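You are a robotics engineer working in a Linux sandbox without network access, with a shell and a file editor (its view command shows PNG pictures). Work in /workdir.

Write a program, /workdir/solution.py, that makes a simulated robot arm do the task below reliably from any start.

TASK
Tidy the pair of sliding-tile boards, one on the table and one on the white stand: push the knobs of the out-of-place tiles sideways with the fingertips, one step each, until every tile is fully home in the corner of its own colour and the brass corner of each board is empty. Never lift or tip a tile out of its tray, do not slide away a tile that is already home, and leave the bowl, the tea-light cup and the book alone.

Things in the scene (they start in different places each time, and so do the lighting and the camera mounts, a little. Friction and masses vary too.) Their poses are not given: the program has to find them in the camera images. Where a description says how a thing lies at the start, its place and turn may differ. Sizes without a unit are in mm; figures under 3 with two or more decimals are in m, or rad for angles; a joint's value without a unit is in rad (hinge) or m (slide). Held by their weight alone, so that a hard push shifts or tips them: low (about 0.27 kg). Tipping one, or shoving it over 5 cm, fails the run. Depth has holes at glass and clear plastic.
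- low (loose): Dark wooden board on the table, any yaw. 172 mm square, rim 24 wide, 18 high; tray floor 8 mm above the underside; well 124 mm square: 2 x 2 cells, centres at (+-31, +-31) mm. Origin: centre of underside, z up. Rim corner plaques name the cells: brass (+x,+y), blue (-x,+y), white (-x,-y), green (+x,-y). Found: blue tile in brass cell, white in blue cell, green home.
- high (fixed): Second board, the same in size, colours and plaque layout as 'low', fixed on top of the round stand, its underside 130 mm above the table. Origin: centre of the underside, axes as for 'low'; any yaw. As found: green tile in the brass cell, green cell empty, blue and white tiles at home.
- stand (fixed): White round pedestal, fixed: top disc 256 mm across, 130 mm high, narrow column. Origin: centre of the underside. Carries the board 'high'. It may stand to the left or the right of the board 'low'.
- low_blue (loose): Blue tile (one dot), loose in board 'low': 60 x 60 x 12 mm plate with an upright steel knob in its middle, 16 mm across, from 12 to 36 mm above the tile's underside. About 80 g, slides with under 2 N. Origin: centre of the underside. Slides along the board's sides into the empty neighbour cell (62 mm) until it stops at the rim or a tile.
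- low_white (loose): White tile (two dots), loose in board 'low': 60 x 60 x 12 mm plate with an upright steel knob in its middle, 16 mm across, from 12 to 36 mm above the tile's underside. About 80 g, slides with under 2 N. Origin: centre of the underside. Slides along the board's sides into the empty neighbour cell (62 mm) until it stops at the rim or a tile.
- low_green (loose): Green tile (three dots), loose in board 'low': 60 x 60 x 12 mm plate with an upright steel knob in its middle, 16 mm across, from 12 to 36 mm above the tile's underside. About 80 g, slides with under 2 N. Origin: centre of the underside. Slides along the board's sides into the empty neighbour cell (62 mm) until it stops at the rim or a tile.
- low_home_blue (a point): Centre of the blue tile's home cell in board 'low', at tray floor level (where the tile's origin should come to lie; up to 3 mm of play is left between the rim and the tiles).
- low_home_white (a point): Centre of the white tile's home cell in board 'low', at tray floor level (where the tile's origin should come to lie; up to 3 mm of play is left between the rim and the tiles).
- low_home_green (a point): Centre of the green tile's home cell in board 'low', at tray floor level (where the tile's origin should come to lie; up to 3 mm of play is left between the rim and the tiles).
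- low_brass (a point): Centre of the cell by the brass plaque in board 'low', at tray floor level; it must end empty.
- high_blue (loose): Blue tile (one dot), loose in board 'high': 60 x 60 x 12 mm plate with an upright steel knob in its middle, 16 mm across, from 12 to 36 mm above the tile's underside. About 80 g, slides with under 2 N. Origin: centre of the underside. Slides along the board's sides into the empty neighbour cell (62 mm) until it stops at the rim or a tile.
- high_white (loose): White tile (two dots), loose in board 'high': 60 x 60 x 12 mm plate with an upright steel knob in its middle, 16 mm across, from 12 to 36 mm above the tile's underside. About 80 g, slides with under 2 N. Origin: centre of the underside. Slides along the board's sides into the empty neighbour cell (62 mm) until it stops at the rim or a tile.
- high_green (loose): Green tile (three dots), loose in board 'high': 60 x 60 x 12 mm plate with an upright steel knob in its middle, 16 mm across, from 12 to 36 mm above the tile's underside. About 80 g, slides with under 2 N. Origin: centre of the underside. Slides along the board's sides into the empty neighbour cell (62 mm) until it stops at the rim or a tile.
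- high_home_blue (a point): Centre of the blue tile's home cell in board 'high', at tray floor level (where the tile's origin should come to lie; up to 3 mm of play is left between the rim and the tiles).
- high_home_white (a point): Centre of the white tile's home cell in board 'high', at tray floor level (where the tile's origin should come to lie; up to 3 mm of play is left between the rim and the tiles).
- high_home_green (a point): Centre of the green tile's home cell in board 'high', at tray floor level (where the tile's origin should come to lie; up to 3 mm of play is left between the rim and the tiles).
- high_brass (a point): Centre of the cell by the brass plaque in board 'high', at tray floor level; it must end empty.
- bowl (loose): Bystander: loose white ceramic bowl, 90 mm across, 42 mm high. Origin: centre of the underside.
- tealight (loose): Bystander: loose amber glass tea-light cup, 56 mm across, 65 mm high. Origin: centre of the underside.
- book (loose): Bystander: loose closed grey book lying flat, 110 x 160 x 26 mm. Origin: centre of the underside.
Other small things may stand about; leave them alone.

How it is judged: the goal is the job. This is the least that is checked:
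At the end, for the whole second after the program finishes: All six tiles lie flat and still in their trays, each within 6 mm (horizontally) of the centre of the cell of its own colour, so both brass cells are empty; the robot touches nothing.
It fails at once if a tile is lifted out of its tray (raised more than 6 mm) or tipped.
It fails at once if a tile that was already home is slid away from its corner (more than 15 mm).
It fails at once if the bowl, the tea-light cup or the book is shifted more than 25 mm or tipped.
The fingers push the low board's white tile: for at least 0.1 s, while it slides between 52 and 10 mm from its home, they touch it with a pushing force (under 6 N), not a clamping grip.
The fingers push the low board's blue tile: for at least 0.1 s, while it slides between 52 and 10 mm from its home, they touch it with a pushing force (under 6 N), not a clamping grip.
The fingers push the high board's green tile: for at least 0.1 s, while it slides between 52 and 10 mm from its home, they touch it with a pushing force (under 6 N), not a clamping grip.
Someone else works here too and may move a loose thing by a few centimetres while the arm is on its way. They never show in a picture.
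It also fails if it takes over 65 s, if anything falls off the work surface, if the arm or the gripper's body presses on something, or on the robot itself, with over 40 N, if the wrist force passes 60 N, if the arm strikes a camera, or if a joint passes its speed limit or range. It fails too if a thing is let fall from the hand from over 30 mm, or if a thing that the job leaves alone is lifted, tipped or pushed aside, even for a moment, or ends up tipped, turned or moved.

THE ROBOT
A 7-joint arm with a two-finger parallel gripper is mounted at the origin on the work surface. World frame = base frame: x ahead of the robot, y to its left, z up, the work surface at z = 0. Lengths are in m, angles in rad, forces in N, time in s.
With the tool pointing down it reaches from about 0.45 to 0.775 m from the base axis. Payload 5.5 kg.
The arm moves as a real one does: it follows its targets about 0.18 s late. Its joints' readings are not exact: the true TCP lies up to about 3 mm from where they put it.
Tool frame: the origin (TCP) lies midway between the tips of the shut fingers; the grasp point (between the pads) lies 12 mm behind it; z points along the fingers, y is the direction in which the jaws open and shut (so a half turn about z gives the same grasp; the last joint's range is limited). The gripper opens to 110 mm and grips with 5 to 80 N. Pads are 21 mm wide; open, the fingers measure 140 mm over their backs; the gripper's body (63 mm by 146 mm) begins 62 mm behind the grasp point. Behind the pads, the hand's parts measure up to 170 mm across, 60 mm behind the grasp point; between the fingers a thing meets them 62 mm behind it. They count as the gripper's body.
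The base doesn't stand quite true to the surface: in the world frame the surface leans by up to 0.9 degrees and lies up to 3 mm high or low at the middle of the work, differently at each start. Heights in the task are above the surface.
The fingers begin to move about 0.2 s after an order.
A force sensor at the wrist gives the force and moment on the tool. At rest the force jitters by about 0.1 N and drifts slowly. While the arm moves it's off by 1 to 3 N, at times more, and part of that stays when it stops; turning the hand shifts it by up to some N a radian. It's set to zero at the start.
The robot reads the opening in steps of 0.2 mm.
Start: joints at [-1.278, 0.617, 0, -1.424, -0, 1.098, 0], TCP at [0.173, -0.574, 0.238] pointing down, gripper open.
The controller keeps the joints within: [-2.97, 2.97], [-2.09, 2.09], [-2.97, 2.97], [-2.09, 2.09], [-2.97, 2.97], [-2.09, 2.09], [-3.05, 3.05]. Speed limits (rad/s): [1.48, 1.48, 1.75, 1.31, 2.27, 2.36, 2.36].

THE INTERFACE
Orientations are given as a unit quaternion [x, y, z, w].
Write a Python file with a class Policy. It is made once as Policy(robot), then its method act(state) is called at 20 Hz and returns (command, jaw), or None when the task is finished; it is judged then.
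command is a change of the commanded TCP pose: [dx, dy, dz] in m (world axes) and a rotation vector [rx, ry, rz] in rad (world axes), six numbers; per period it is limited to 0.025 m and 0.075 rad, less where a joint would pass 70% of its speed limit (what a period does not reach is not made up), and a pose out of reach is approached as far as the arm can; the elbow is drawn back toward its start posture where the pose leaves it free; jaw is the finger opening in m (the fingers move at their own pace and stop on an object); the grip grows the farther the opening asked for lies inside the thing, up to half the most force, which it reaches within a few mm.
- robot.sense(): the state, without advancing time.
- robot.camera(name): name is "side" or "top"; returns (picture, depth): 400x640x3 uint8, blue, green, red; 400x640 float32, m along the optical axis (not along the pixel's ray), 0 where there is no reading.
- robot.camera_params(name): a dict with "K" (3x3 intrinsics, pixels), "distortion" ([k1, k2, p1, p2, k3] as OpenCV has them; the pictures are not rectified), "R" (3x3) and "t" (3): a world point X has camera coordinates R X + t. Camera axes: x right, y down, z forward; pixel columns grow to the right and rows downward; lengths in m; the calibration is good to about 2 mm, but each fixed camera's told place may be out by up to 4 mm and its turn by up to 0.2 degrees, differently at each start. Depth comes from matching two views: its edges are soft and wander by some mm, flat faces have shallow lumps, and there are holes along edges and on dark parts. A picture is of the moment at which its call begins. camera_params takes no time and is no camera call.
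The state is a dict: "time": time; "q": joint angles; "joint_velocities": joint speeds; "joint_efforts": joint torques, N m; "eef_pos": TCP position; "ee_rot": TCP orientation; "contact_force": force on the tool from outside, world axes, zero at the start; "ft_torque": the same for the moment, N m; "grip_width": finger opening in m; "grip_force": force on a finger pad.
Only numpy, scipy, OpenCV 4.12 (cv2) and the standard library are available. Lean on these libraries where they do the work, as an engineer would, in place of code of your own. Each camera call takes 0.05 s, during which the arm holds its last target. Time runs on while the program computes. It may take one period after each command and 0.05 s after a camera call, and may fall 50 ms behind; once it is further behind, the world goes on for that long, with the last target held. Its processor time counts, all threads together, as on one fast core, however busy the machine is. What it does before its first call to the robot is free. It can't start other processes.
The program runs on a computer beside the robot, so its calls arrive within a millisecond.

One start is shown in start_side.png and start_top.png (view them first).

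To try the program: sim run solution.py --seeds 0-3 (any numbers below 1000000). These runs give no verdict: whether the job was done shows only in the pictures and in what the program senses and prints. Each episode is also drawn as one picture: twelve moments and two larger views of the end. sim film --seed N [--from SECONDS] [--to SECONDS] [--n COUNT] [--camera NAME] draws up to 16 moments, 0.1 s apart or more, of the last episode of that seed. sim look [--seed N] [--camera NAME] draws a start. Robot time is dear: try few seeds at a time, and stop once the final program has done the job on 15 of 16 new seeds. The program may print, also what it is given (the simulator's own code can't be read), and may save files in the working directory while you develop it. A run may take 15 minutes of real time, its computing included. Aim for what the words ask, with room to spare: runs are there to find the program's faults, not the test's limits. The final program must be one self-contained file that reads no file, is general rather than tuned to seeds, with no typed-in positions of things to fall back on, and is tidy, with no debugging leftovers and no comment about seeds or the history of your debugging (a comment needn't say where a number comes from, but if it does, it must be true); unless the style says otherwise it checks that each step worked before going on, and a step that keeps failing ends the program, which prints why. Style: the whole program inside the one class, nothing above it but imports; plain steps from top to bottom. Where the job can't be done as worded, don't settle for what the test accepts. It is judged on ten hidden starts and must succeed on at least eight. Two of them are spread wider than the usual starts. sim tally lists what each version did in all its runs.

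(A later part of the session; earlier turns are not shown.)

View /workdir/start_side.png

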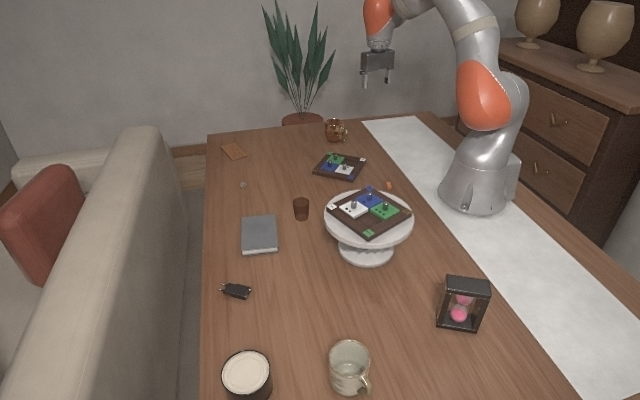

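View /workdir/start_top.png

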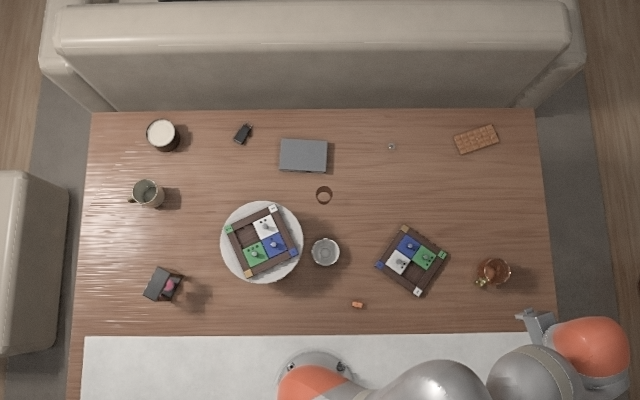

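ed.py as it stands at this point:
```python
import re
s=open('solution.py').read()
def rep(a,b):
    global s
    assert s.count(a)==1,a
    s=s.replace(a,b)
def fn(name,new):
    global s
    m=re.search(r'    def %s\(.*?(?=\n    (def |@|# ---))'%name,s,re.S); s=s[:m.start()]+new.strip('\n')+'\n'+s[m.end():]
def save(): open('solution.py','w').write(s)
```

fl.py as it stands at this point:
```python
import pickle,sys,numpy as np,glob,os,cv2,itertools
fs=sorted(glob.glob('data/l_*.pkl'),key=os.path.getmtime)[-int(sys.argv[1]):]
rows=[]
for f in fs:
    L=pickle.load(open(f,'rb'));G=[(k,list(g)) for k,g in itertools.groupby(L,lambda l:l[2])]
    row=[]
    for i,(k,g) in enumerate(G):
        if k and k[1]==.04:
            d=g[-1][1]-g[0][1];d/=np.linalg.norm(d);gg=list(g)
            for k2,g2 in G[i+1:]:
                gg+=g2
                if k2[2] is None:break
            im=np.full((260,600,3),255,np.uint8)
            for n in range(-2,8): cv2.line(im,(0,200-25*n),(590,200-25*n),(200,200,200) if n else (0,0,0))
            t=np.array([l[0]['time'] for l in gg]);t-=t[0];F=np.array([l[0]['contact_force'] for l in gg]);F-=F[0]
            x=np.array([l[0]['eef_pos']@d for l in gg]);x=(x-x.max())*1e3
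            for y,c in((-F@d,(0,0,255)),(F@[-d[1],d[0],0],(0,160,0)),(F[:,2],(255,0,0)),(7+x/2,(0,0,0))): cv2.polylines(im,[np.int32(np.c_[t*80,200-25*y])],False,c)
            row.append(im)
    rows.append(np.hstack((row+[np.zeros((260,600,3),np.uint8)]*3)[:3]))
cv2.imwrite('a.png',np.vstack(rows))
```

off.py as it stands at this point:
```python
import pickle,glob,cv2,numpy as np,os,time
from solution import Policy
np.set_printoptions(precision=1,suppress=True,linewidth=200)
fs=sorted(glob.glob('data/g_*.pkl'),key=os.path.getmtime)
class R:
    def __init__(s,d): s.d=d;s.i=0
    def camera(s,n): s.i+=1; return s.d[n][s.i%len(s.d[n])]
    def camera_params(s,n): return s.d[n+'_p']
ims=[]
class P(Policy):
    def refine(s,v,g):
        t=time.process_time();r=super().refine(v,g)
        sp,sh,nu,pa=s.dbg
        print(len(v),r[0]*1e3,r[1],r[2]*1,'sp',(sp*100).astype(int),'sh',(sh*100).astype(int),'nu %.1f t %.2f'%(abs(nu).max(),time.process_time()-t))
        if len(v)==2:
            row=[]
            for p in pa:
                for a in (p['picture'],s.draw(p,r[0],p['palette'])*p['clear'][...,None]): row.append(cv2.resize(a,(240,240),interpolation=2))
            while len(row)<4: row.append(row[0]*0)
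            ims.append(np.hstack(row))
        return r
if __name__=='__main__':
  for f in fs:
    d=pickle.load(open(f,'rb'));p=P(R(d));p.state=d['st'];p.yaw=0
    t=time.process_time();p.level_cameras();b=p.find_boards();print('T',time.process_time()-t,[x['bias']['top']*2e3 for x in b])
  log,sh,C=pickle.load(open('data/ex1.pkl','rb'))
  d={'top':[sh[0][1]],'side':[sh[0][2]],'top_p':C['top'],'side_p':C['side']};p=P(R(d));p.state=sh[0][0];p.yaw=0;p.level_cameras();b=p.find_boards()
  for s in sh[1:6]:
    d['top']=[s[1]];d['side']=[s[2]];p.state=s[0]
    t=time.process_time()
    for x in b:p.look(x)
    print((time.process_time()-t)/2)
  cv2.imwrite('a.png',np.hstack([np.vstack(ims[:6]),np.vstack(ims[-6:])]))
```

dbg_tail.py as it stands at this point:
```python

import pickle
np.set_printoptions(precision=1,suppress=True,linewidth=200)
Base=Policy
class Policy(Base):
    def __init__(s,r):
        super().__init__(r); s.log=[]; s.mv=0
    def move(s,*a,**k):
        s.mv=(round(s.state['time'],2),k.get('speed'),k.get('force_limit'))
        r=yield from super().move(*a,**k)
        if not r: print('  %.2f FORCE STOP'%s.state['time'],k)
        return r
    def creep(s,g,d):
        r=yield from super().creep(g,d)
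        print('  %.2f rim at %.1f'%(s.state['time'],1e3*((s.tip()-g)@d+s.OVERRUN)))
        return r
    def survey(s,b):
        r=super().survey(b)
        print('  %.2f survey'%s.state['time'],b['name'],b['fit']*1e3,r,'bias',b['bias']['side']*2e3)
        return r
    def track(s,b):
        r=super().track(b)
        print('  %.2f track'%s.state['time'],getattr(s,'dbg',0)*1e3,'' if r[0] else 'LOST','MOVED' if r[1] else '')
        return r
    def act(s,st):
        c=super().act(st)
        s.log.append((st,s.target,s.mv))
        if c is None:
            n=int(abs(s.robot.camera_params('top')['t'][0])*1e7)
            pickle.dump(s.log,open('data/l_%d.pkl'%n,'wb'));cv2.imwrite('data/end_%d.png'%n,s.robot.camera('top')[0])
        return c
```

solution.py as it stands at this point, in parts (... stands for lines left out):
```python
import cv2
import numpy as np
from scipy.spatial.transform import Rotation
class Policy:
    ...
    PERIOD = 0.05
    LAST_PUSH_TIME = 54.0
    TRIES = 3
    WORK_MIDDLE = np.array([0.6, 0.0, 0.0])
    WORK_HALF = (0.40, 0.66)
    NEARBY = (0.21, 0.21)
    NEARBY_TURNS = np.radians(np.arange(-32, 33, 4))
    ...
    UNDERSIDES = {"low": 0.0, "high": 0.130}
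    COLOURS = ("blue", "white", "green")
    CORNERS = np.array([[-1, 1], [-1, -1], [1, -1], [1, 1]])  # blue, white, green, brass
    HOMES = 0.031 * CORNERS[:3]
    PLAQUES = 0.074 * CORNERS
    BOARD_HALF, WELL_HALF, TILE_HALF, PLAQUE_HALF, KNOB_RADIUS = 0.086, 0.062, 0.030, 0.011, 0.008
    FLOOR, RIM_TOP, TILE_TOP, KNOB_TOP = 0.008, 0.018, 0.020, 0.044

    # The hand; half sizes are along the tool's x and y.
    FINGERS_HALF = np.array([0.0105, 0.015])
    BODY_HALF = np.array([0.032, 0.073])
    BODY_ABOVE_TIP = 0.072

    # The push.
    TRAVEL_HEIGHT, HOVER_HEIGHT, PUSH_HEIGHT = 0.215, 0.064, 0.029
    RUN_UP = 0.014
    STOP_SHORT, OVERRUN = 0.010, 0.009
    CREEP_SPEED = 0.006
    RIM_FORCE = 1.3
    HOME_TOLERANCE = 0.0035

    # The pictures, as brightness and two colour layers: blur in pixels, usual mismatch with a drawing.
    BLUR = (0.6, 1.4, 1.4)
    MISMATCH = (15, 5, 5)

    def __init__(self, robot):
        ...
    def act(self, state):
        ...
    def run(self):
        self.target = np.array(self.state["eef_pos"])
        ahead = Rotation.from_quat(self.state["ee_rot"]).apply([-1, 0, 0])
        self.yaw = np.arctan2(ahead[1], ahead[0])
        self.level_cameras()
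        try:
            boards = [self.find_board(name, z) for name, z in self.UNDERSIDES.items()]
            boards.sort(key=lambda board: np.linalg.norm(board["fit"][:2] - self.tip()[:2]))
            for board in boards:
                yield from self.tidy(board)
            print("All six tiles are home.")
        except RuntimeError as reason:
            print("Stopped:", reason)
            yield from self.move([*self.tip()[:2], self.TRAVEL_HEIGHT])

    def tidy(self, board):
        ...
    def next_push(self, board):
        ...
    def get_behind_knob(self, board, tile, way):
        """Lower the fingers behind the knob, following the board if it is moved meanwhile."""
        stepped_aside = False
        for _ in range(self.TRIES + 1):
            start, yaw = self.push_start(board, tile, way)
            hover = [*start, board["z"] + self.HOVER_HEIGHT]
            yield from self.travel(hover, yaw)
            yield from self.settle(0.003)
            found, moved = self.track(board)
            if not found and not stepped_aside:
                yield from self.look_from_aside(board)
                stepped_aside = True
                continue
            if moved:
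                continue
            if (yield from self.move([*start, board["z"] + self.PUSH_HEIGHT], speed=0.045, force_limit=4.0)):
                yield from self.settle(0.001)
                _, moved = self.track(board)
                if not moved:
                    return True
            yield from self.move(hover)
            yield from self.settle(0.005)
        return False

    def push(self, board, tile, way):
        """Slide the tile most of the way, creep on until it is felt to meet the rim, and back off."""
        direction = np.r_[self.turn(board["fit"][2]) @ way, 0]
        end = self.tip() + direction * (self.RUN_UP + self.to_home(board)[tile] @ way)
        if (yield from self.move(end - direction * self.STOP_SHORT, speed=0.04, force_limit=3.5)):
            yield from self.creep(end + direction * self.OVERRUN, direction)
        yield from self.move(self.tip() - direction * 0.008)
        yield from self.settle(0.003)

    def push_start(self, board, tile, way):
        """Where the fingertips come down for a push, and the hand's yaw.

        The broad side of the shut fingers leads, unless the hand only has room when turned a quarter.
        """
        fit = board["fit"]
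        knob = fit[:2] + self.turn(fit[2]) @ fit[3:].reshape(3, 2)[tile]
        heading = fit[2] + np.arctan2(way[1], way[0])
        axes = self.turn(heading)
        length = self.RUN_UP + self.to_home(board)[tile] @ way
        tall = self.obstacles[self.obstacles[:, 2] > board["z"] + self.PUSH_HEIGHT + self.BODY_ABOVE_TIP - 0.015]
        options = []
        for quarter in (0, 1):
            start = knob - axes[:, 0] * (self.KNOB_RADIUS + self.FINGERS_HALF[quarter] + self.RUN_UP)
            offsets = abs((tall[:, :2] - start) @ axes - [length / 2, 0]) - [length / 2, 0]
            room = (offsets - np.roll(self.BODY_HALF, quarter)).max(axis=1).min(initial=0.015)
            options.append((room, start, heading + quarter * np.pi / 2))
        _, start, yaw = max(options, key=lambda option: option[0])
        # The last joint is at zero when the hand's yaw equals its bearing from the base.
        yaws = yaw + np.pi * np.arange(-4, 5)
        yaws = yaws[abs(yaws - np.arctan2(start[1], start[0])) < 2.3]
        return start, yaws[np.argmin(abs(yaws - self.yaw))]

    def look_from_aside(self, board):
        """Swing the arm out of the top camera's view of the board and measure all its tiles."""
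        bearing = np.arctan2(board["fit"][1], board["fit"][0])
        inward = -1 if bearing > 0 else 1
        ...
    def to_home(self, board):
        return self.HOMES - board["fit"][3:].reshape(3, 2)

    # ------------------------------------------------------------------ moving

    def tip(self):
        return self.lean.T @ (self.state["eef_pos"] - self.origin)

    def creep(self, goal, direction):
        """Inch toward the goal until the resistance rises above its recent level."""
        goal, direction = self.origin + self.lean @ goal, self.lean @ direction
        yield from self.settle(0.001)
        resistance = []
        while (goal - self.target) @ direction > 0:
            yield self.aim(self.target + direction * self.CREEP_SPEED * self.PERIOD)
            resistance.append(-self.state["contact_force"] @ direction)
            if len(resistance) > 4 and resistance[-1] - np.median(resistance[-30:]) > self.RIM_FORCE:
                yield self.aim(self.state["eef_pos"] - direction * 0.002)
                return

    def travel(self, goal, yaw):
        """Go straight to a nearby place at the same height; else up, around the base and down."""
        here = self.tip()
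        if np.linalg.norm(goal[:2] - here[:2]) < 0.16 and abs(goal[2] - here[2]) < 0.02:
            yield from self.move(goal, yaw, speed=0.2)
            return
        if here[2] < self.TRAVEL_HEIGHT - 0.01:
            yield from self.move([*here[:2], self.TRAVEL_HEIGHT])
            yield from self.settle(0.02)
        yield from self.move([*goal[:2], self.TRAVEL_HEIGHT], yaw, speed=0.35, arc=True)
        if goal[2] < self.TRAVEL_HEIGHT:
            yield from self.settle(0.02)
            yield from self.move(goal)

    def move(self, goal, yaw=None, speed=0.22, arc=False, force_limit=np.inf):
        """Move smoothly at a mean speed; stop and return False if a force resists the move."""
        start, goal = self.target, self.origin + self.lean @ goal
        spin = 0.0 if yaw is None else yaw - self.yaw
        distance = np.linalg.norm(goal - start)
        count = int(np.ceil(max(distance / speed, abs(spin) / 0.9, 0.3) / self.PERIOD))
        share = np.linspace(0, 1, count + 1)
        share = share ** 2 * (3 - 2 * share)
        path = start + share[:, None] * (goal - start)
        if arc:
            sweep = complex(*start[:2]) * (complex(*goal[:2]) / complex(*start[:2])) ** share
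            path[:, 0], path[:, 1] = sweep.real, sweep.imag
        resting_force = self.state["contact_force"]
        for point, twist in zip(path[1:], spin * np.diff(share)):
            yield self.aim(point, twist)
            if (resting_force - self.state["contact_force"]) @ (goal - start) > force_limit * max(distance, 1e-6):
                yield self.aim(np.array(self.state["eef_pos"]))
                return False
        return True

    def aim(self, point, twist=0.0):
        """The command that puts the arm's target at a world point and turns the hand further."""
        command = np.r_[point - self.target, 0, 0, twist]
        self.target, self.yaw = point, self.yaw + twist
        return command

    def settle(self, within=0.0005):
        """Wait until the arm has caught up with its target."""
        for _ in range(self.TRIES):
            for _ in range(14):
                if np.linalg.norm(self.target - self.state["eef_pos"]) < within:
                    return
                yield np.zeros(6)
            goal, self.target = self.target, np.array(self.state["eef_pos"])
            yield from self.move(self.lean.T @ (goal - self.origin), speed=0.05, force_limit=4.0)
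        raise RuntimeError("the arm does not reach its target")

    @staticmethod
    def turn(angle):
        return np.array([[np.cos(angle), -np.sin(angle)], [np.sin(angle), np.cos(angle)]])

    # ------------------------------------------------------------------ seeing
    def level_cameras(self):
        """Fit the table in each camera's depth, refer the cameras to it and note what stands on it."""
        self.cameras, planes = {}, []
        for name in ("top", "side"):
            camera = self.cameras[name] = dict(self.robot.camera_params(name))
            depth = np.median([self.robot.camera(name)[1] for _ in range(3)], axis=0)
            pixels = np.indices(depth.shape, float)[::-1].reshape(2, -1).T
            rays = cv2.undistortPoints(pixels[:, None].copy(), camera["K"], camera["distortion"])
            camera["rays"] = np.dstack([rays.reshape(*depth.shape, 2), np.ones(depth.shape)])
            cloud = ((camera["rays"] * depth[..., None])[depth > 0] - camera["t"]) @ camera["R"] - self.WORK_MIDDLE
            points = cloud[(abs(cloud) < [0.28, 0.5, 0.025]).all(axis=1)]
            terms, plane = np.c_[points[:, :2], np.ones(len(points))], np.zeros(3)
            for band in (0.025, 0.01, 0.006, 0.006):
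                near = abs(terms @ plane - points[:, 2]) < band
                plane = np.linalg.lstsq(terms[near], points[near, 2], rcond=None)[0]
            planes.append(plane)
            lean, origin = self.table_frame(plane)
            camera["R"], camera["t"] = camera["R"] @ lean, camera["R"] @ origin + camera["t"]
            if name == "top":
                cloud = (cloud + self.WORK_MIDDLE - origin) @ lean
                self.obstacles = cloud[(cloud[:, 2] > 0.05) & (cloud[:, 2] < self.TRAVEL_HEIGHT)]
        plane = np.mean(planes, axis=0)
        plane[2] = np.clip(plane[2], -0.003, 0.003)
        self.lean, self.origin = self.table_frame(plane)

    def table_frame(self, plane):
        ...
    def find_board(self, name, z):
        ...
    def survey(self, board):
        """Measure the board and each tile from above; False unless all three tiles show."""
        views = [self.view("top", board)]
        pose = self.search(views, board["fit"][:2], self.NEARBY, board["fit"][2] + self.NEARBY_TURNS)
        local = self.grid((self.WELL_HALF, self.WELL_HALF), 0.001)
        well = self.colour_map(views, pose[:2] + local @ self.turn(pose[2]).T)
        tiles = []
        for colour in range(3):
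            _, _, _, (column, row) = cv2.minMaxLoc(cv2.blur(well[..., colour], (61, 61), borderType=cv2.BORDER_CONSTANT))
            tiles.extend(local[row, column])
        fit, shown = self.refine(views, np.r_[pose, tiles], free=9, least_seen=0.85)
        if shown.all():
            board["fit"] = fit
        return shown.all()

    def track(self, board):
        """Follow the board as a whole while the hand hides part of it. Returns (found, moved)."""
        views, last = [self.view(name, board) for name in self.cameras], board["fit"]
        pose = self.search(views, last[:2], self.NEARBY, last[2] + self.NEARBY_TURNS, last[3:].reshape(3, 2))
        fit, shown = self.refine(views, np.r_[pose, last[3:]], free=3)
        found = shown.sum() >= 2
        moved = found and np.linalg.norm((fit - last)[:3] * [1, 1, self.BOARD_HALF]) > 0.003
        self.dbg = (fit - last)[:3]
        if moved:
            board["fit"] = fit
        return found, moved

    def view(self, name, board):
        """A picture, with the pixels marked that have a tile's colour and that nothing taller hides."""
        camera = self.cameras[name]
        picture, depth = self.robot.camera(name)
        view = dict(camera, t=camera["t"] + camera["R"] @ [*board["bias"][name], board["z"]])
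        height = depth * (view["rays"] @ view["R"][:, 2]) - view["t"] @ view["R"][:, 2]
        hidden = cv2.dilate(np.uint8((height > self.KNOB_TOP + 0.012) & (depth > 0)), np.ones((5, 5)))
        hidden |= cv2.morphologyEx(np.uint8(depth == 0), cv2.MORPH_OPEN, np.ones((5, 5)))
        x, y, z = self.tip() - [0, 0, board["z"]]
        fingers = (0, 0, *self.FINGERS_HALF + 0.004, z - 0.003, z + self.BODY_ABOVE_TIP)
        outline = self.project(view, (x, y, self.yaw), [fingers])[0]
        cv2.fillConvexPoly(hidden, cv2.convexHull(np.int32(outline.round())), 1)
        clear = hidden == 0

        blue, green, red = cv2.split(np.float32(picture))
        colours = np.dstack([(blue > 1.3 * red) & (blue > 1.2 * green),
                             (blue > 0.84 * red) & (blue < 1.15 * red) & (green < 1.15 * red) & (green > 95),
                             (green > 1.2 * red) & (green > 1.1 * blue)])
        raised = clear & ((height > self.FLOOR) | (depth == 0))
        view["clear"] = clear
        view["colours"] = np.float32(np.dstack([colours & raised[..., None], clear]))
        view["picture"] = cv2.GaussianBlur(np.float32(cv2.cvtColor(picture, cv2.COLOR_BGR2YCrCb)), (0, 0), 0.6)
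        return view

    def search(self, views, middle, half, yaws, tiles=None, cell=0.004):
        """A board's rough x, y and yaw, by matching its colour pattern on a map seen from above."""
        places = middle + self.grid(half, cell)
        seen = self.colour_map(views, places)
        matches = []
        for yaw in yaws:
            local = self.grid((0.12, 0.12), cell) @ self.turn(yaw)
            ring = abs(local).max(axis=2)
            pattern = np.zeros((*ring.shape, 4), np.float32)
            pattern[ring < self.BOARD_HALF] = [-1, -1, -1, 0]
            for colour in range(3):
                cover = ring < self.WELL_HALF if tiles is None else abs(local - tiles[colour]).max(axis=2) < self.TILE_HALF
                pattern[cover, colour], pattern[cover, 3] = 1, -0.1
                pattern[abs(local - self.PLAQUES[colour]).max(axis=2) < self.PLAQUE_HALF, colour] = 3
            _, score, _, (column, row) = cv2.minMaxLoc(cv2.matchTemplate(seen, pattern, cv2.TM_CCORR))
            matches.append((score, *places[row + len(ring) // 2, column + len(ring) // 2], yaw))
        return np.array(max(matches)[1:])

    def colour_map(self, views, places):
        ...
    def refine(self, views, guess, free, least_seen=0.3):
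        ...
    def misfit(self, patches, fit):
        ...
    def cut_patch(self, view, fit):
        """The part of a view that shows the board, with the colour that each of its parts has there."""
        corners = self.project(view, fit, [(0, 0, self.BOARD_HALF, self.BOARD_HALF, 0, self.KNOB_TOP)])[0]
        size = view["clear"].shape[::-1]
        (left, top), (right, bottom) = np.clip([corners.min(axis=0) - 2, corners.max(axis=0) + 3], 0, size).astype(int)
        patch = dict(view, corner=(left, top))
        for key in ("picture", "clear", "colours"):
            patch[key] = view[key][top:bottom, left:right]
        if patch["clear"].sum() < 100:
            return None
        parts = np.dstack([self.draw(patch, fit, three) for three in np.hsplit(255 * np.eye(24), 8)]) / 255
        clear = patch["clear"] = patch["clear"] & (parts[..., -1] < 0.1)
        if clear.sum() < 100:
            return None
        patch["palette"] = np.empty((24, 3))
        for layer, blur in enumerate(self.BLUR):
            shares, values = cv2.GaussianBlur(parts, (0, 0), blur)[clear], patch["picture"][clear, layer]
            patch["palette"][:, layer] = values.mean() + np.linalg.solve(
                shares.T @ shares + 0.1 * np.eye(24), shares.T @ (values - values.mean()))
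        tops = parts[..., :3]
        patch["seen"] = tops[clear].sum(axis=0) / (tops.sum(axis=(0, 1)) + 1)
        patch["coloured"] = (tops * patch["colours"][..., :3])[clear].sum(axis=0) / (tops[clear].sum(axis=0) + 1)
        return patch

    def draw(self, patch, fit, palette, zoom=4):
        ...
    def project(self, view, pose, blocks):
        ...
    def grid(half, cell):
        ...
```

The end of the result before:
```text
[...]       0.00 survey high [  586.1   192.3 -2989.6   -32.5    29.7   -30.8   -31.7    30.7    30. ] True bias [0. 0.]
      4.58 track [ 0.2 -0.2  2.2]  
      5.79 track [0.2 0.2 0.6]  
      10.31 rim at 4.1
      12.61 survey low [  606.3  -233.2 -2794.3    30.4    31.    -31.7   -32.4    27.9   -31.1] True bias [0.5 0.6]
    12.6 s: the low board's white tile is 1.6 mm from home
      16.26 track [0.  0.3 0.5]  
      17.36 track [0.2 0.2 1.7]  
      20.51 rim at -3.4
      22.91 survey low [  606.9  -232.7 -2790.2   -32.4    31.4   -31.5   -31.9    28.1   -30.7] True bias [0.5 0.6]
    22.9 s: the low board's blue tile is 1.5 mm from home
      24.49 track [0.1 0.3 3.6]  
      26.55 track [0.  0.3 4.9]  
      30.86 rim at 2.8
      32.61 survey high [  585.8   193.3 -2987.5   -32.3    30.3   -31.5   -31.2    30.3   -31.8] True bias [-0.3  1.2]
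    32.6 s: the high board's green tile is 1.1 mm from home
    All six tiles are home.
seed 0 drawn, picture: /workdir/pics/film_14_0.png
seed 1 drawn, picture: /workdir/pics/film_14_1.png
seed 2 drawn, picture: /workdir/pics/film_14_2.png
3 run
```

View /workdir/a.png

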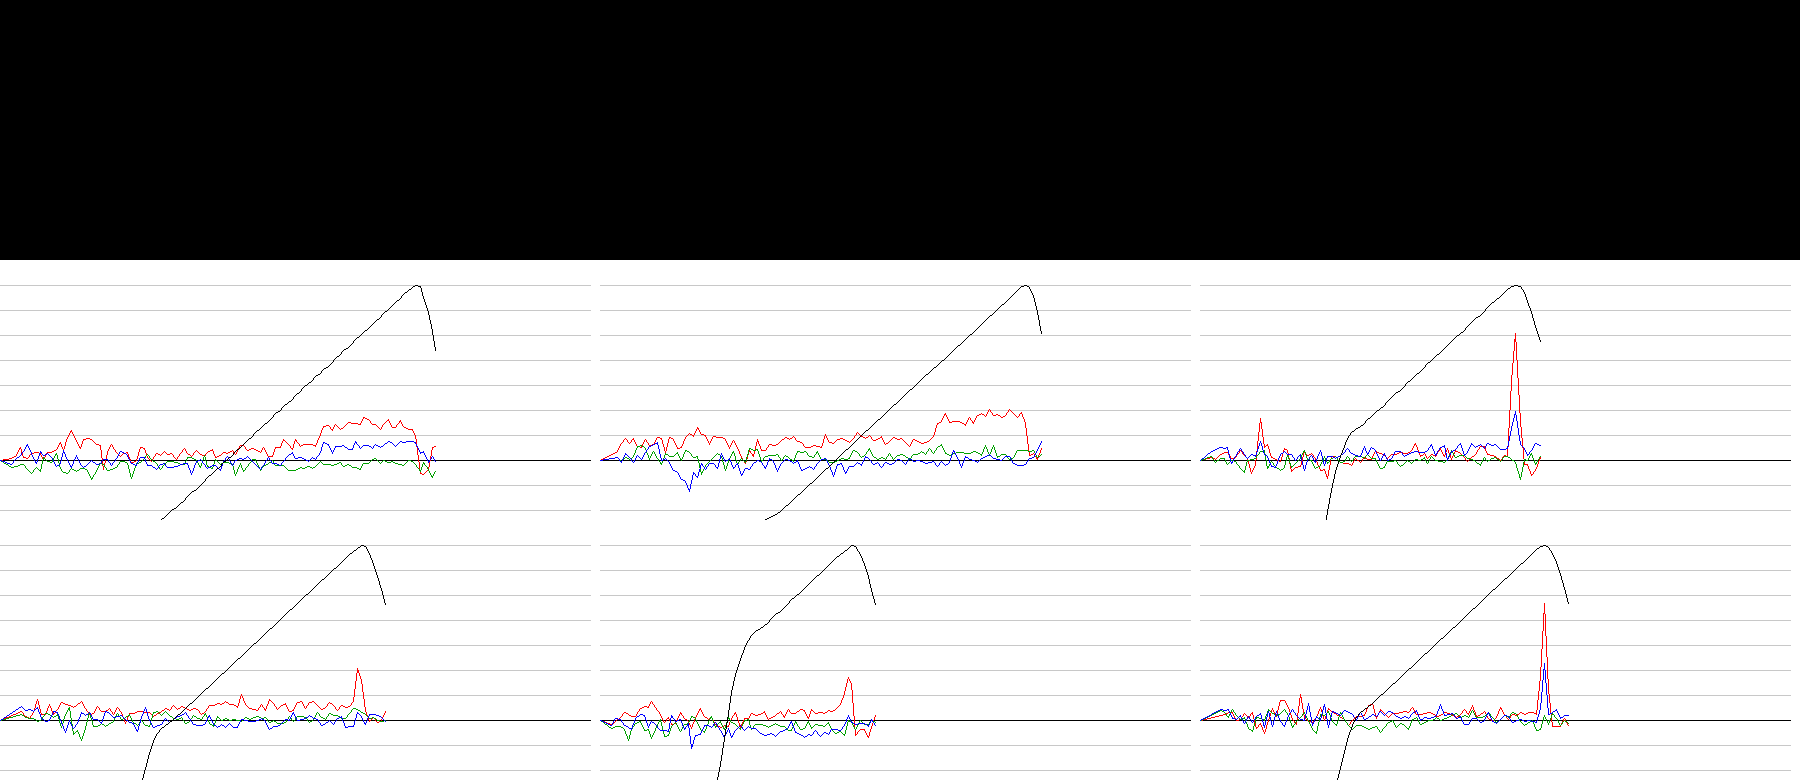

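```bash
cd /workdir; cat > e5.py <<'E'
from ed import *
fn('push','''
    def push(self, board, tile, way):
        """Slide the tile most of the way, creep on until it is felt to meet the rim, and back off."""
        direction = np.r_[self.turn(board["fit"][2]) @ way, 0]
        gap = self.to_home(board)[tile] @ way
        end = self.tip() + direction * (self.RUN_UP + gap)
        # If an earlier try stopped too soon, the rim lies a further `gap` beyond where it stopped.
        no_rim_before = board["stops"].get((tile, *way), -np.inf) + gap - 0.001
        if (yield from self.move(end - direction * self.STOP_SHORT, speed=0.035, force_limit=3.5)):
            yield from self.creep(end, direction, no_rim_before)
            board["stops"][(tile, *way)] = (self.tip() - end) @ direction
        yield from self.move(self.tip() - direction * 0.008)
        yield from self.settle(0.003)

    def creep(self, end, direction, no_rim_before):
        """Inch on past the expected end until the resistance steps up.

        The fixed board gives a sharp step; the loose one starts to slide, so its step is small but lasts.
        """
        resistance = []
        while (beyond := (self.tip() - end) @ direction) < self.OVERRUN:
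            if len(resistance) * self.PERIOD * self.CREEP_SPEED > 1.5 * (self.STOP_SHORT + self.OVERRUN):
                break
            yield self.aim(self.target + self.lean @ direction * self.CREEP_SPEED * self.PERIOD)
            resistance.append(-self.state["contact_force"] @ direction)
            rise = np.array(resistance[-3:]) - np.median(resistance[-20:-3] or resistance[:1])
            lasting = len(resistance) > 8 and beyond > no_rim_before and rise.min() > self.LASTING_STEP
            if lasting or rise[-1] > self.SHARP_STEP:
                break
        yield self.aim(self.state["eef_pos"] - direction * 0.002)
''')
rep("            yield from self.creep(end, d","            yield from self.settle(0.001)\n            yield from self.creep(end, d")
import ed,re
i=ed.s.index('    def creep(self, goal, direction)');j=ed.s.index('    def travel(');ed.s=ed.s[:i]+ed.s[j:]
rep("    RIM_FORCE = 1.3\n","    SHARP_STEP, LASTING_STEP = 1.2, 0.45\n")
rep("0.215, 0.064, 0.029","0.215, 0.072, 0.029")
rep("0.010, 0.009","0.011, 0.009")
rep("speed=0.045, force","speed=0.04, force")
rep("speed=0.22, arc","speed=0.18, arc")
rep('"z": z, ','"z": z, "stops": {}, ')
fn('aim','''
    def aim(self, point, twist=0.0):
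        """The command that puts the arm's target at a world point and turns the hand further.

        The hand points down, but tilts a little where that keeps the wrist within easy reach.
        """
        self.yaw += twist
        radius = np.hypot(point[0], point[1])
        tilt = (radius - np.clip(radius, *self.EASY_REACH)) / self.WRIST_ABOVE_TIP
        attitude = (Rotation.from_rotvec(np.array([point[1], -point[0], 0]) * tilt / radius)
                    * Rotation.from_euler("yz", [np.pi, self.yaw]))
        spin = (attitude * self.attitude.inv()).as_rotvec()
        spin /= max(1.0, np.linalg.norm(spin) / self.MOST_SPIN)
        command = np.r_[point - self.target, spin]
        self.target, self.attitude = point, Rotation.from_rotvec(spin) * self.attitude
        return command
''')
fn('settle','''
    def settle(self, within):
        """Wait for the arm to catch up; if it comes to rest short of its target, send the remainder."""
        goal = self.target
        for _ in range(self.TRIES):
            for _ in range(20):
                before = np.array(self.state["eef_pos"])
                if np.linalg.norm(goal - before) < within:
                    return
                yield self.aim(self.target)
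                if np.linalg.norm(self.state["eef_pos"] - before) < 0.0001:
                    break
            self.read_pose()
            yield from self.move(self.lean.T @ (goal - self.origin), speed=0.06, force_limit=6.0)
        raise RuntimeError("the arm does not reach its target")

    def read_pose(self):
        """With the arm at rest, its target is where it is."""
        self.target, self.attitude = np.array(self.state["eef_pos"]), Rotation.from_quat(self.state["ee_rot"])
''')
rep('''        self.target = np.array(self.state["eef_pos"])
        ahead = Rotation.from_quat(self.state["ee_rot"]).apply([-1, 0, 0])
''','''        self.read_pose()
        ahead = self.attitude.apply([-1, 0, 0])
''')
rep("    BODY_ABOVE_TIP = 0.072\n","    BODY_ABOVE_TIP, WRIST_ABOVE_TIP = 0.072, 0.28\n    EASY_REACH = (0.43, 0.77)\n    MOST_SPIN = 0.07\n")
rep('''                cover = ring < self.WELL_HALF if tiles is None else abs(local - tiles[colour]).max(axis=2) < self.TILE_HALF
                pattern[cover, colour], pattern[cover, 3] = 1, -0.1
''','''                if tiles is not None:
                    cover = abs(local - tiles[colour]).max(axis=2) < self.TILE_HALF
                    pattern[cover, colour], pattern[cover, 3] = 1, -0.1
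''')
rep('''= [-1, -1, -1, 0]
''','''= [-1, -1, -1, 0]
            if tiles is None:
                pattern[ring < self.WELL_HALF] = [1, 0.2, 1, -0.1]  # many things are white, so it counts little
''')
save()
E
python3 e5.py; cat > off.py <<'E'
import pickle,glob,cv2,numpy as np,os,time
from solution import Policy
from multiprocessing import Pool
np.set_printoptions(precision=1,suppress=True,linewidth=200)
fs=sorted(glob.glob('data/g_*.pkl'),key=os.path.getmtime)
class R:
    def __init__(s,d): s.d=d;s.i=0;s.g=1
    def camera(s,n): s.i+=1; a,z=s.d[n][s.i%len(s.d[n])]; return np.clip(a*np.float32(s.g),0,255).astype(np.uint8),z
    def camera_params(s,n): return s.d[n+'_p']
def job(f):
    d=pickle.load(open(f,'rb'));r=R(d);p=Policy(r);p.state=d['st'];p.yaw=0;p.level_cameras();o=[]
    for n,z in p.UNDERSIDES.items():
        r.g=1;b0=p.find_board(n,z);l='%s %s %s '%(n,b0['fit']*1e3,b0['bias']['side']*2e3)
        for g in(.55,1.45,(.88,1,1.1),(1.12,1,.9),(1,1.08,1),(1,.92,1)):
            r.g=g
            try: l+=' %.1f'%(abs(p.find_board(n,z)['fit']-b0['fit'])[[0,1,3,4,5,6,7,8]].max()*1e3)
            except RuntimeError: l+=' FAIL'
        r.g=1;c=p.cameras;p.cameras={'side':c['side']}
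        for dd in([.04,-.03,.2],[-.02,.05,-.3]):
            b=dict(b0,fit=b0['fit']+np.r_[dd,[0]*6]);l+=' %d%d'%p.track(b)+str((b['fit']-b0['fit'])[:3]*1e3)
        p.cameras=c;o.append(l)
    return '\n'.join(o)
for l in Pool(4).map(job,fs):print(l)
E
OMP_NUM_THREADS=1 python3 off.py
```

```text
low [ 621.  -259.7 1439.2   30.8   31.6  -31.2   31.    31.6  -30.6] [-3.8 -0.6]  0.2 0.3 FAIL FAIL 0.2 0.2 11[-0.1  0.1 -2.5] 11[-0.1  0.1 -2.3]
high [ 611.2  148.  -795.8  -31.8   31.3  -31.5  -31.    30.1   30. ] [-4.6 -0.4]  0.2 0.2 FAIL FAIL 0.2 0.2 11[-0.   0.1  2.9] 11[0.1 0.  5.5]
low [ 475.7  152.8 -572.6   31.6   31.3  -31.3   30.7   31.8  -30.2] [ 3.2 -6.7]  0.4 0.5 FAIL FAIL 0.2 0.4 11[0. 0. 2.] 11[0.1 0.  2. ]
high [ 463.3 -350.2 1748.3  -30.7   31.   -29.9  -31.5   32.1   29.9] [ 2.1 -5.2]  0.2 0.5 FAIL FAIL 0.1 0.3 11[ 0.   0.4 -3.1] 11[ 0.2  0.5 -1.5]
low [  532.5   135.3 -2136.7    30.9    30.9   -31.     30.8    30.5   -30.5] [-1.2  3.1]  0.2 0.4 FAIL FAIL 0.1 0.1 11[0.  0.2 1. ] 11[0.  0.2 1.2]
high [ 532.6 -310.4   79.9  -31.2   32.3  -30.4  -30.1   31.9   32.1] [-1.4  2.1]  0.2 0.3 FAIL FAIL 0.3 0.3 11[-0.   0.7  4.5] 11[-0.   0.7  4.5]
low [  606.4  -233.1 -2797.6    30.1    31.3   -31.7    31.     30.9   -31.9] [0.6 0.5]  0.5 0.9 FAIL FAIL 0.3 0.6 11[0.  0.2 2.3] 11[0.  0.1 2.5]
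high [  586.    192.9 -2989.6   -32.4    29.7   -30.7   -31.7    30.7    30. ] [-0.4  1.2]  0.1 0.3 FAIL FAIL 0.1 0.1 11[0.  0.4 4.6] 11[-0.   0.5  3.6]
low [  504.6  -229.9 -1065.     30.8    31.2   -30.8    30.8    30.6   -30.9] [0.5 5.4]  0.3 0.5 FAIL FAIL 0.3 FAIL 11[0.2 0.4 0.7] 11[0.2 0.2 1. ]
high [ 478.   205.7 2415.4  -29.8   30.9  -29.2  -31.    32.6   30.5] [2.8 6.1]  0.2 0.2 FAIL 81.5 0.5 0.4 11[-0.1  0.4 -5.5] 11[-0.1  0.4 -6.8]
low [  486.7   313.3 -2859.6    31.1    31.9   -30.7    30.8    30.4   -30.4] [0.8 0.7]  0.2 0.5 FAIL FAIL 0.2 0.3 11[0.2 0.3 4.4] 11[0.2 0.3 4.1]
high [  440.6  -180.4 -1758.8   -31.9    31.    -32.    -30.8    29.4    31.5] [2.9 0.4]  0.3 0.2 FAIL FAIL 0.2 0.1 11[0.2 0.3 2.4] 11[0.3 0.3 2.3]
low [ 569.8  304.2 2018.7   30.7   30.9  -31.1   31.2   29.9  -31.6] [3.9 4. ]  1.2 0.3 FAIL 66.9 0.2 0.7 11[0.1 0.1 0.1] 11[ 0.1  0.2 -0.2]
high [ 551.9 -157.6 3018.3  -30.5   30.3  -30.8  -31.4   31.4   29.4] [4.4 2.7]  0.2 0.5 FAIL FAIL 0.3 0.4 11[0.  0.2 5.1] 11[0.1 0.2 4.8]
low [  499.1  -127.2 -2046.4    30.4    31.1   -32.2    30.8    29.5   -31.2] [5.4 1.2]  0.4 0.5 FAIL FAIL 0.6 0.2 11[0.  0.1 5.9] 11[0.1 0.1 6.2]
high [  519.4   342.8 -3073.9   -31.5    29.5   -31.1   -32.2    30.2    29.9] [3. 2.]  0.2 0.4 FAIL FAIL 0.3 0.1 11[0.1 0.3 8.8] 11[0.1 0.2 8.8]
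```

```bash
cd /workdir; cat > e6.py <<'E'
from ed import *
rep('''            depth = np.median([self.robot.camera(name)[1] for _ in range(3)], axis=0)
''','''            pictures, depths = zip(*(self.robot.camera(name) for _ in range(3)))
            depth = np.median(depths, axis=0)
''')
rep('''            if name == "top":
                cloud = (cloud + self.WORK_MIDDLE - origin) @ lean
''','''            in_work = (abs(cloud[:, :2]) < self.WORK_HALF).all(axis=1)
            cloud = (cloud + self.WORK_MIDDLE - origin) @ lean
            stand = pictures[0][depth > 0][in_work & (abs(cloud[:, 2] - self.UNDERSIDES["high"]) < 0.005)]
            if len(stand) < 50:
                raise RuntimeError(f"the {name} camera does not see the stand")
            brightness = stand.sum(axis=1)
            camera["white"] = np.float32(np.median(stand[brightness >= np.median(brightness)], axis=0))
            if name == "top":
''')
rep('''"""Fit the table in each camera's depth, refer the cameras to it and note what stands on it."""''',
    '''"""Refer each camera to the table it sees; note the white of the stand and where tall things are."""''')
rep('''        self.level_cameras()
        try:
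''','''        self.lean, self.origin = np.eye(3), np.zeros(3)
        try:
            self.level_cameras()
''')
rep('''cv2.split(np.float32(picture))
        colours = np.dstack([(blue > 1.3 * red) & (blue > 1.2 * green),
                             (blue > 0.84 * red) & (blue < 1.15 * red) & (green < 1.15 * red) & (green > 95),
''','''cv2.split(picture / camera["white"])
        colours = np.dstack([(blue > 1.3 * red) & (blue > 1.2 * green),
                             (blue > 0.85 * red) & (blue < 1.18 * red) & (green < 1.15 * red) & (green > 0.45),
''')
rep('''        for layer, blur in enumerate(self.BLUR):
''','''        # A tile's side is held near a darker shade of its top, so that it cannot pass for its neighbour.
        shading = np.eye(24)[3:6] - 0.7 * np.eye(24)[:3]
        prior = 30 * shading.T @ shading + 0.01 * np.eye(24)
        for layer, (blur, black) in enumerate(zip(self.BLUR, (0, 128, 128))):
''')
rep('''values.mean() + np.linalg.solve(
                shares.T @ shares + 0.1 * np.eye(24), shares.T @ (values - values.mean()))''','''black + np.linalg.solve(shares.T @ shares + prior, shares.T @ (values - black))''')
rep('''        if shown.all():
            board["fit"] = fit
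        return shown.all()''','''        found = shown.all() and abs(fit[3:]).max() < self.WELL_HALF - self.TILE_HALF + 0.004
        if found:
            board["fit"] = fit
        return found''')
rep("HOME_TOLERANCE = 0.0035","HOME_TOLERANCE = 0.004")
save()
E
python3 e6.py; sed -i 's/            r.g=g$/            r.g=g;p.level_cameras()/; s/r.g=1;c=p/r.g=1;p.level_cameras();c=p/' off.py; OMP_NUM_THREADS=1 python3 off.py
python3 - <<'E'
s=open('dbg_tail.py').read()
s=s.replace("creep(s,g,d)","creep(s,g,d,n)").replace("creep(g,d)","creep(g,d,n)").replace("+s.OVERRUN","")
s=s.replace("    def track(","""    def read_pose(s):
        if hasattr(s,'target'): print('  %.2f RESYNC'%s.state['time'],(s.target-s.state['eef_pos'])*1e3,s.mv)
        super().read_pose()
    def track(""")
open('dbg_tail.py','w').write(s)
E
cat solution.py dbg_tail.py > dbg.py; sim run dbg.py --seeds 0-1; sim run dbg.py --seeds 3-4; python3 fl.py 4
```

View /workdir/a.png

```text
low [ 621.  -259.5 1439.4   30.7   31.5  -31.5   31.    31.4  -30.5] [-3.8 -0.2]  0.3 0.7 0.2 0.4 0.2 0.2 11[-0.2  0.1 -5.5] 11[-0.1  0.1 -5.4]
high [ 611.2  147.9 -796.7  -32.1   31.4  -31.8  -31.1   30.5   30.9] [-4.7 -0.3]  0.1 0.3 0.6 0.3 0.3 0.5 11[-0.   0.1  3.2] 11[-0.1  0.1  3.1]
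low [ 475.9  152.6 -571.4   31.4   30.9  -31.6   31.2   31.7  -30.5] [ 3.1 -7.2]  0.4 0.8 0.4 0.4 0.1 0.3 11[ 0.1 -0.   1.7] 11[ 0.1 -0.   1.8]
high [ 463.3 -350.4 1748.   -30.7   30.9  -30.1  -31.5   32.1   29.8] [ 2.  -5.3]  0.2 0.6 0.7 0.6 0.1 0.1 11[ 0.   0.1 -6.9] 11[  0.    0.1 -10.6]
low [  532.4   135.3 -2137.1    30.     31.4   -31.     31.     30.    -30.5] [-1.3  3.2]  0.4 1.2 0.3 1.2 0.4 0.1 11[0.1 0.2 0.8] 11[-0.   0.1 -0. ]
high [ 532.7 -309.9   81.3  -31.4   31.6  -30.5  -30.9   31.6   31.5] [-1.9  2.3]  0.1 0.4 0.5 1.2 0.1 0.3 11[-0.1  0.4 -1.1] 11[-0.   0.3  0.2]
low [  606.4  -233.1 -2797.5    30.3    31.4   -31.9    30.7    30.9   -31.7] [0.6 0.6]  0.4 0.7 0.5 0.9 0.2 0.1 11[-0.2  0.1  0.5] 11[-0.1  0.2  0.7]
high [  586.2   192.9 -2989.8   -32.3    29.7   -30.9   -32.     31.4    29.9] [-0.6  1.1]  0.2 0.4 0.6 0.2 0.1 0.2 11[-0.1  0.2  5. ] 11[-0.1  0.3  4.8]
low [  504.5  -229.9 -1066.     31.     31.2   -31.     31.     30.5   -30.7] [0.6 5.6]  0.3 0.4 0.5 0.4 0.3 0.1 11[0.  0.1 0.9] 11[0.1 0.1 1.2]
high [ 478.   205.7 2413.3  -29.9   30.2  -29.3  -31.1   32.6   30.4] [2.5 6. ]  0.2 0.7 0.2 0.3 0.2 0.2 11[-0.1  0.2 -2. ] 11[-0.1  0.2 -3.2]
low [  486.8   313.4 -2860.6    30.9    31.7   -30.7    30.6    30.5   -30.3] [0.8 0.6]  0.4 0.9 0.7 0.9 0.3 0.3 11[0.2 0.3 4.7] 11[0.1 0.1 4.9]
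high [  440.8  -180.2 -1758.6   -31.9    31.    -31.9   -31.1    29.8    31.8] [2.8 0.7]  0.3 0.5 0.5 0.5 0.3 0.2 11[0.1 0.1 0.9] 11[0.1 0.1 0.1]
low [ 570.3  304.4 2015.5   30.8   31.6  -31.3   31.7   30.2  -30.9] [3.6 4. ]  0.5 1.0 0.6 0.2 0.1 0.4 11[ 0.   0.1 -0.3] 11[ 0.   0.1 -0.5]
high [ 551.9 -157.3 3017.6  -30.7   30.6  -31.2  -31.4   31.5   29.8] [4.2 3.1]  0.3 0.3 0.1 0.3 0.1 0.2 11[0.1 0.2 5.2] 11[0.1 0.2 4.9]
low [  499.   -127.2 -2045.5    30.4    31.2   -32.2    30.9    29.5   -31.5] [5.4 1. ]  0.4 0.4 0.6 0.8 0.4 0.3 11[0.1 0.1 5.6] 11[-0.1  0.   5.1]
high [  519.8   342.8 -3074.7   -31.2    28.9   -31.1   -32.5    30.8    29.4] [2.4 1.8]  0.2 0.8 0.4 0.3 0.3 0.3 11[ 0.1  0.  10.2] 11[0.1 0.  9.8]
seed 0: ran (35.71 s, 1.31 s of it while the program computed)
  peaks (forces smoothed over 0.04 s; joint_speed as a share of its limit): {'wrist_N': 3.89, 'joint_speed': 0.69}
  printed:
      0.00 survey low [ 623.  -259.4 1439.3   30.7   31.6  -31.5   31.1   31.3  -30.4] True bias [0. 0.]
      0.00 survey high [ 613.6  148.  -797.3  -32.    31.4  -31.7  -31.1   30.5   31. ] True bias [0. 0.]
      4.20 RESYNC [ 4.7  3.5 -0.4] (2.9, None, None)
      4.55 track [-0.1  0.  -1.3]  
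      5.90 track [-0.2  0.1 -4. ]  
      10.40 rim at 2.3
      13.00 survey low [ 622.1 -259.6 1441.8   30.3   31.8  -31.6  -31.8   32.   -30.2] True bias [-3.7  0.1]
    13.0 s: the low board's white tile is 1.0 mm from home
      15.40 track [ 0.2  0.2 -8.6]  
      16.95 RESYNC [-0.1 -2.6 -0. ] (15.4, 0.04, 4.0)
      17.30 track [-0.1 -0.1 -3. ]  
      21.80 rim at 2.6
      24.30 survey low [ 622.3 -260.6 1443.8  -30.9   32.9  -30.9  -31.4   32.4  -30.3] True bias [-3.7  0.1]
    24.3 s: the low board's blue tile is 1.9 mm from home
      26.11 track [0.1 0.  2.6]  
      27.68 RESYNC [ 0.1  2.7 -0. ] (26.11, 0.04, 4.0)
      28.03 track [0.  0.  2.6]  
      32.34 rim at 0.6
      34.09 survey high [ 611.3  147.9 -795.8  -31.7   31.4  -31.7  -31.1   30.7  -31.6] True bias [-4.8 -0.2]
    34.1 s: the high board's green tile is 0.7 mm from home
    All six tiles are home.
seed 1: ran (35.36 s, 1.31 s of it while the program computed)
  peaks (forces smoothed over 0.04 s; joint_speed as a share of its limit): {'wrist_N': 5.44, 'joint_speed': 0.69}
  printed:
      0.00 survey low [ 474.4  156.2 -571.4   31.4   31.   -31.6   31.2   31.7  -30.6] True bias [0. 0.]
      0.00 survey high [ 462.3 -347.8 1747.8  -30.7   30.8  -30.1  -31.5   32.2   29.7] True bias [0. 0.]
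      3.22 track [-0.1 -0.5  4.8]  
      4.77 track [-0.1 -0.5  4.2]  
      9.49 rim at 2.9
      11.19 survey high [ 463.6 -350.2 1748.1  -31.    31.3  -30.2  -31.3   31.6  -32.3] True bias [ 2.  -5.2]
    11.2 s: the high board's green tile is 1.4 mm from home
      13.68 RESYNC [ 0.1  6.7 -0.1] (12.38, None, None)
      14.03 track [-0.   0.1 -0.7]  
      15.38 track [-0.1 -0.1  2.7]  
      20.28 rim at 4.4
      22.78 survey low [ 475.3  151.5 -568.    31.2   31.7  -32.   -31.3   31.7  -30. ] True bias [ 3.1 -7.2]
    22.8 s: the low board's white tile is 1.1 mm from home
      25.33 RESYNC [0.4 3.2 0. ] (24.03, None, None)
      25.63 track [-0.1  0.1  4.6]  
      27.06 track [-0.   0.3  7.1]  
      31.32 rim at 0.5
      33.82 survey low [ 474.4  152.  -565.5  -32.1   32.1  -31.8  -31.6   31.7  -29.2] True bias [ 3.1 -7.2]
    33.8 s: the low board's blue tile is 1.5 mm from home
    All six tiles are home.
seed 0 drawn, picture: /workdir/pics/film_16_0.png
seed 1 drawn, picture: /workdir/pics/film_16_1.png
2 run
seed 3: ran (33.96 s, 1.26 s of it while the program computed)
  peaks (forces smoothed over 0.04 s; joint_speed as a share of its limit): {'wrist_N': 6.24, 'joint_speed': 0.69}
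  printed:
      0.00 survey low [  533.2   133.7 -2136.3    30.1    31.2   -31.     30.9    30.    -30.7] True bias [0. 0.]
      0.00 survey high [ 533.5 -311.1   81.6  -31.4   31.7  -30.4  -30.9   31.8   31.5] True bias [0. 0.]
      3.33 RESYNC [ 7.8  6.8 -0.6] (2.63, None, None)
      3.73 track [0.1 0.8 1.2]  
      5.21 track [ 0.1  0.7 -2.3]  
      9.18 rim at -1.9
      10.97 survey high [ 532.8 -310.6   79.8  -31.4   32.3  -30.9  -30.4   30.5  -30.9] True bias [-1.9  2.3]
    11.0 s: the high board's green tile is 0.6 mm from home
      12.85 track [0.  0.1 0.2]  
      14.20 track [ 0.1  0.1 -0.6]  
      19.15 rim at 4.4
      21.65 survey low [  531.5   136.1 -2133.1    30.     31.4   -31.2   -31.8    29.9   -30.2] True bias [-1.3  3.2]
    21.6 s: the low board's white tile is 0.8 mm from home
      24.01 track [ 0.  -0.1 -0.8]  
      25.36 track [ 0.  -0.1 -0.7]  
      30.11 rim at 4.0
      32.51 survey low [  532.1   137.  -2129.3   -32.4    31.8   -31.    -31.9    30.1   -30.2] True bias [-1.3  3.2]
    32.5 s: the low board's blue tile is 1.6 mm from home
    All six tiles are home.
seed 4: ran (36.92 s, 1.42 s of it while the program computed)
  peaks (forces smoothed over 0.04 s; joint_speed as a share of its limit): {'wrist_N': 5.28, 'joint_speed': 0.7}
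  printed:
      0.00 survey low [  496.4  -127.8 -2046.2    30.4    31.2   -32.2    30.8    29.5   -31.5] True bias [0. 0.]
      0.00 survey high [  518.3   341.4 -3074.8   -31.4    28.4   -30.9   -33.1    30.4    28.9] True bias [0. 0.]
      4.38 RESYNC [ 8.1  9.  -0.5] (3.08, None, None)
      4.78 track [-0.   0.4  0.8]  
      6.19 track [0.2 0.5 3.8]  
      10.72 rim at 1.9
      13.07 survey low [  498.4  -126.8 -2042.4    30.3    30.7   -32.5   -32.2    29.7   -31.6] True bias [5.3 1. ]
    13.1 s: the low board's white tile is 1.9 mm from home
      16.05 RESYNC [ -4.6 -17.5   0.1] (14.75, None, None)
      16.55 track [0.1 0.3 1.7]  
      17.95 track [0.1 0.3 1.5]  
      22.80 rim at 4.7
      25.20 survey low [  498.2  -126.3 -2044.2   -32.8    31.7   -32.4   -31.9    30.    -30.7] True bias [5.3 1. ]
    25.2 s: the low board's blue tile is 1.9 mm from home
      26.42 track [-0.   0.2  9. ]  
      28.12 RESYNC [-0.6  1.4  0. ] (26.42, 0.04, 4.0)
      28.42 track [-0.   0.1  8.8]  
      33.56 rim at 5.7
      35.41 survey high [  519.5   343.9 -3076.3   -31.9    29.8   -30.8   -31.5    29.3   -31.8] True bias [2.7 2. ]
    35.4 s: the high board's green tile is 1.9 mm from home
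    All six tiles are home.
seed 3 drawn, picture: /workdir/pics/film_18_3.png
seed 4 drawn, picture: /workdir/pics/film_18_4.png
2 run
```

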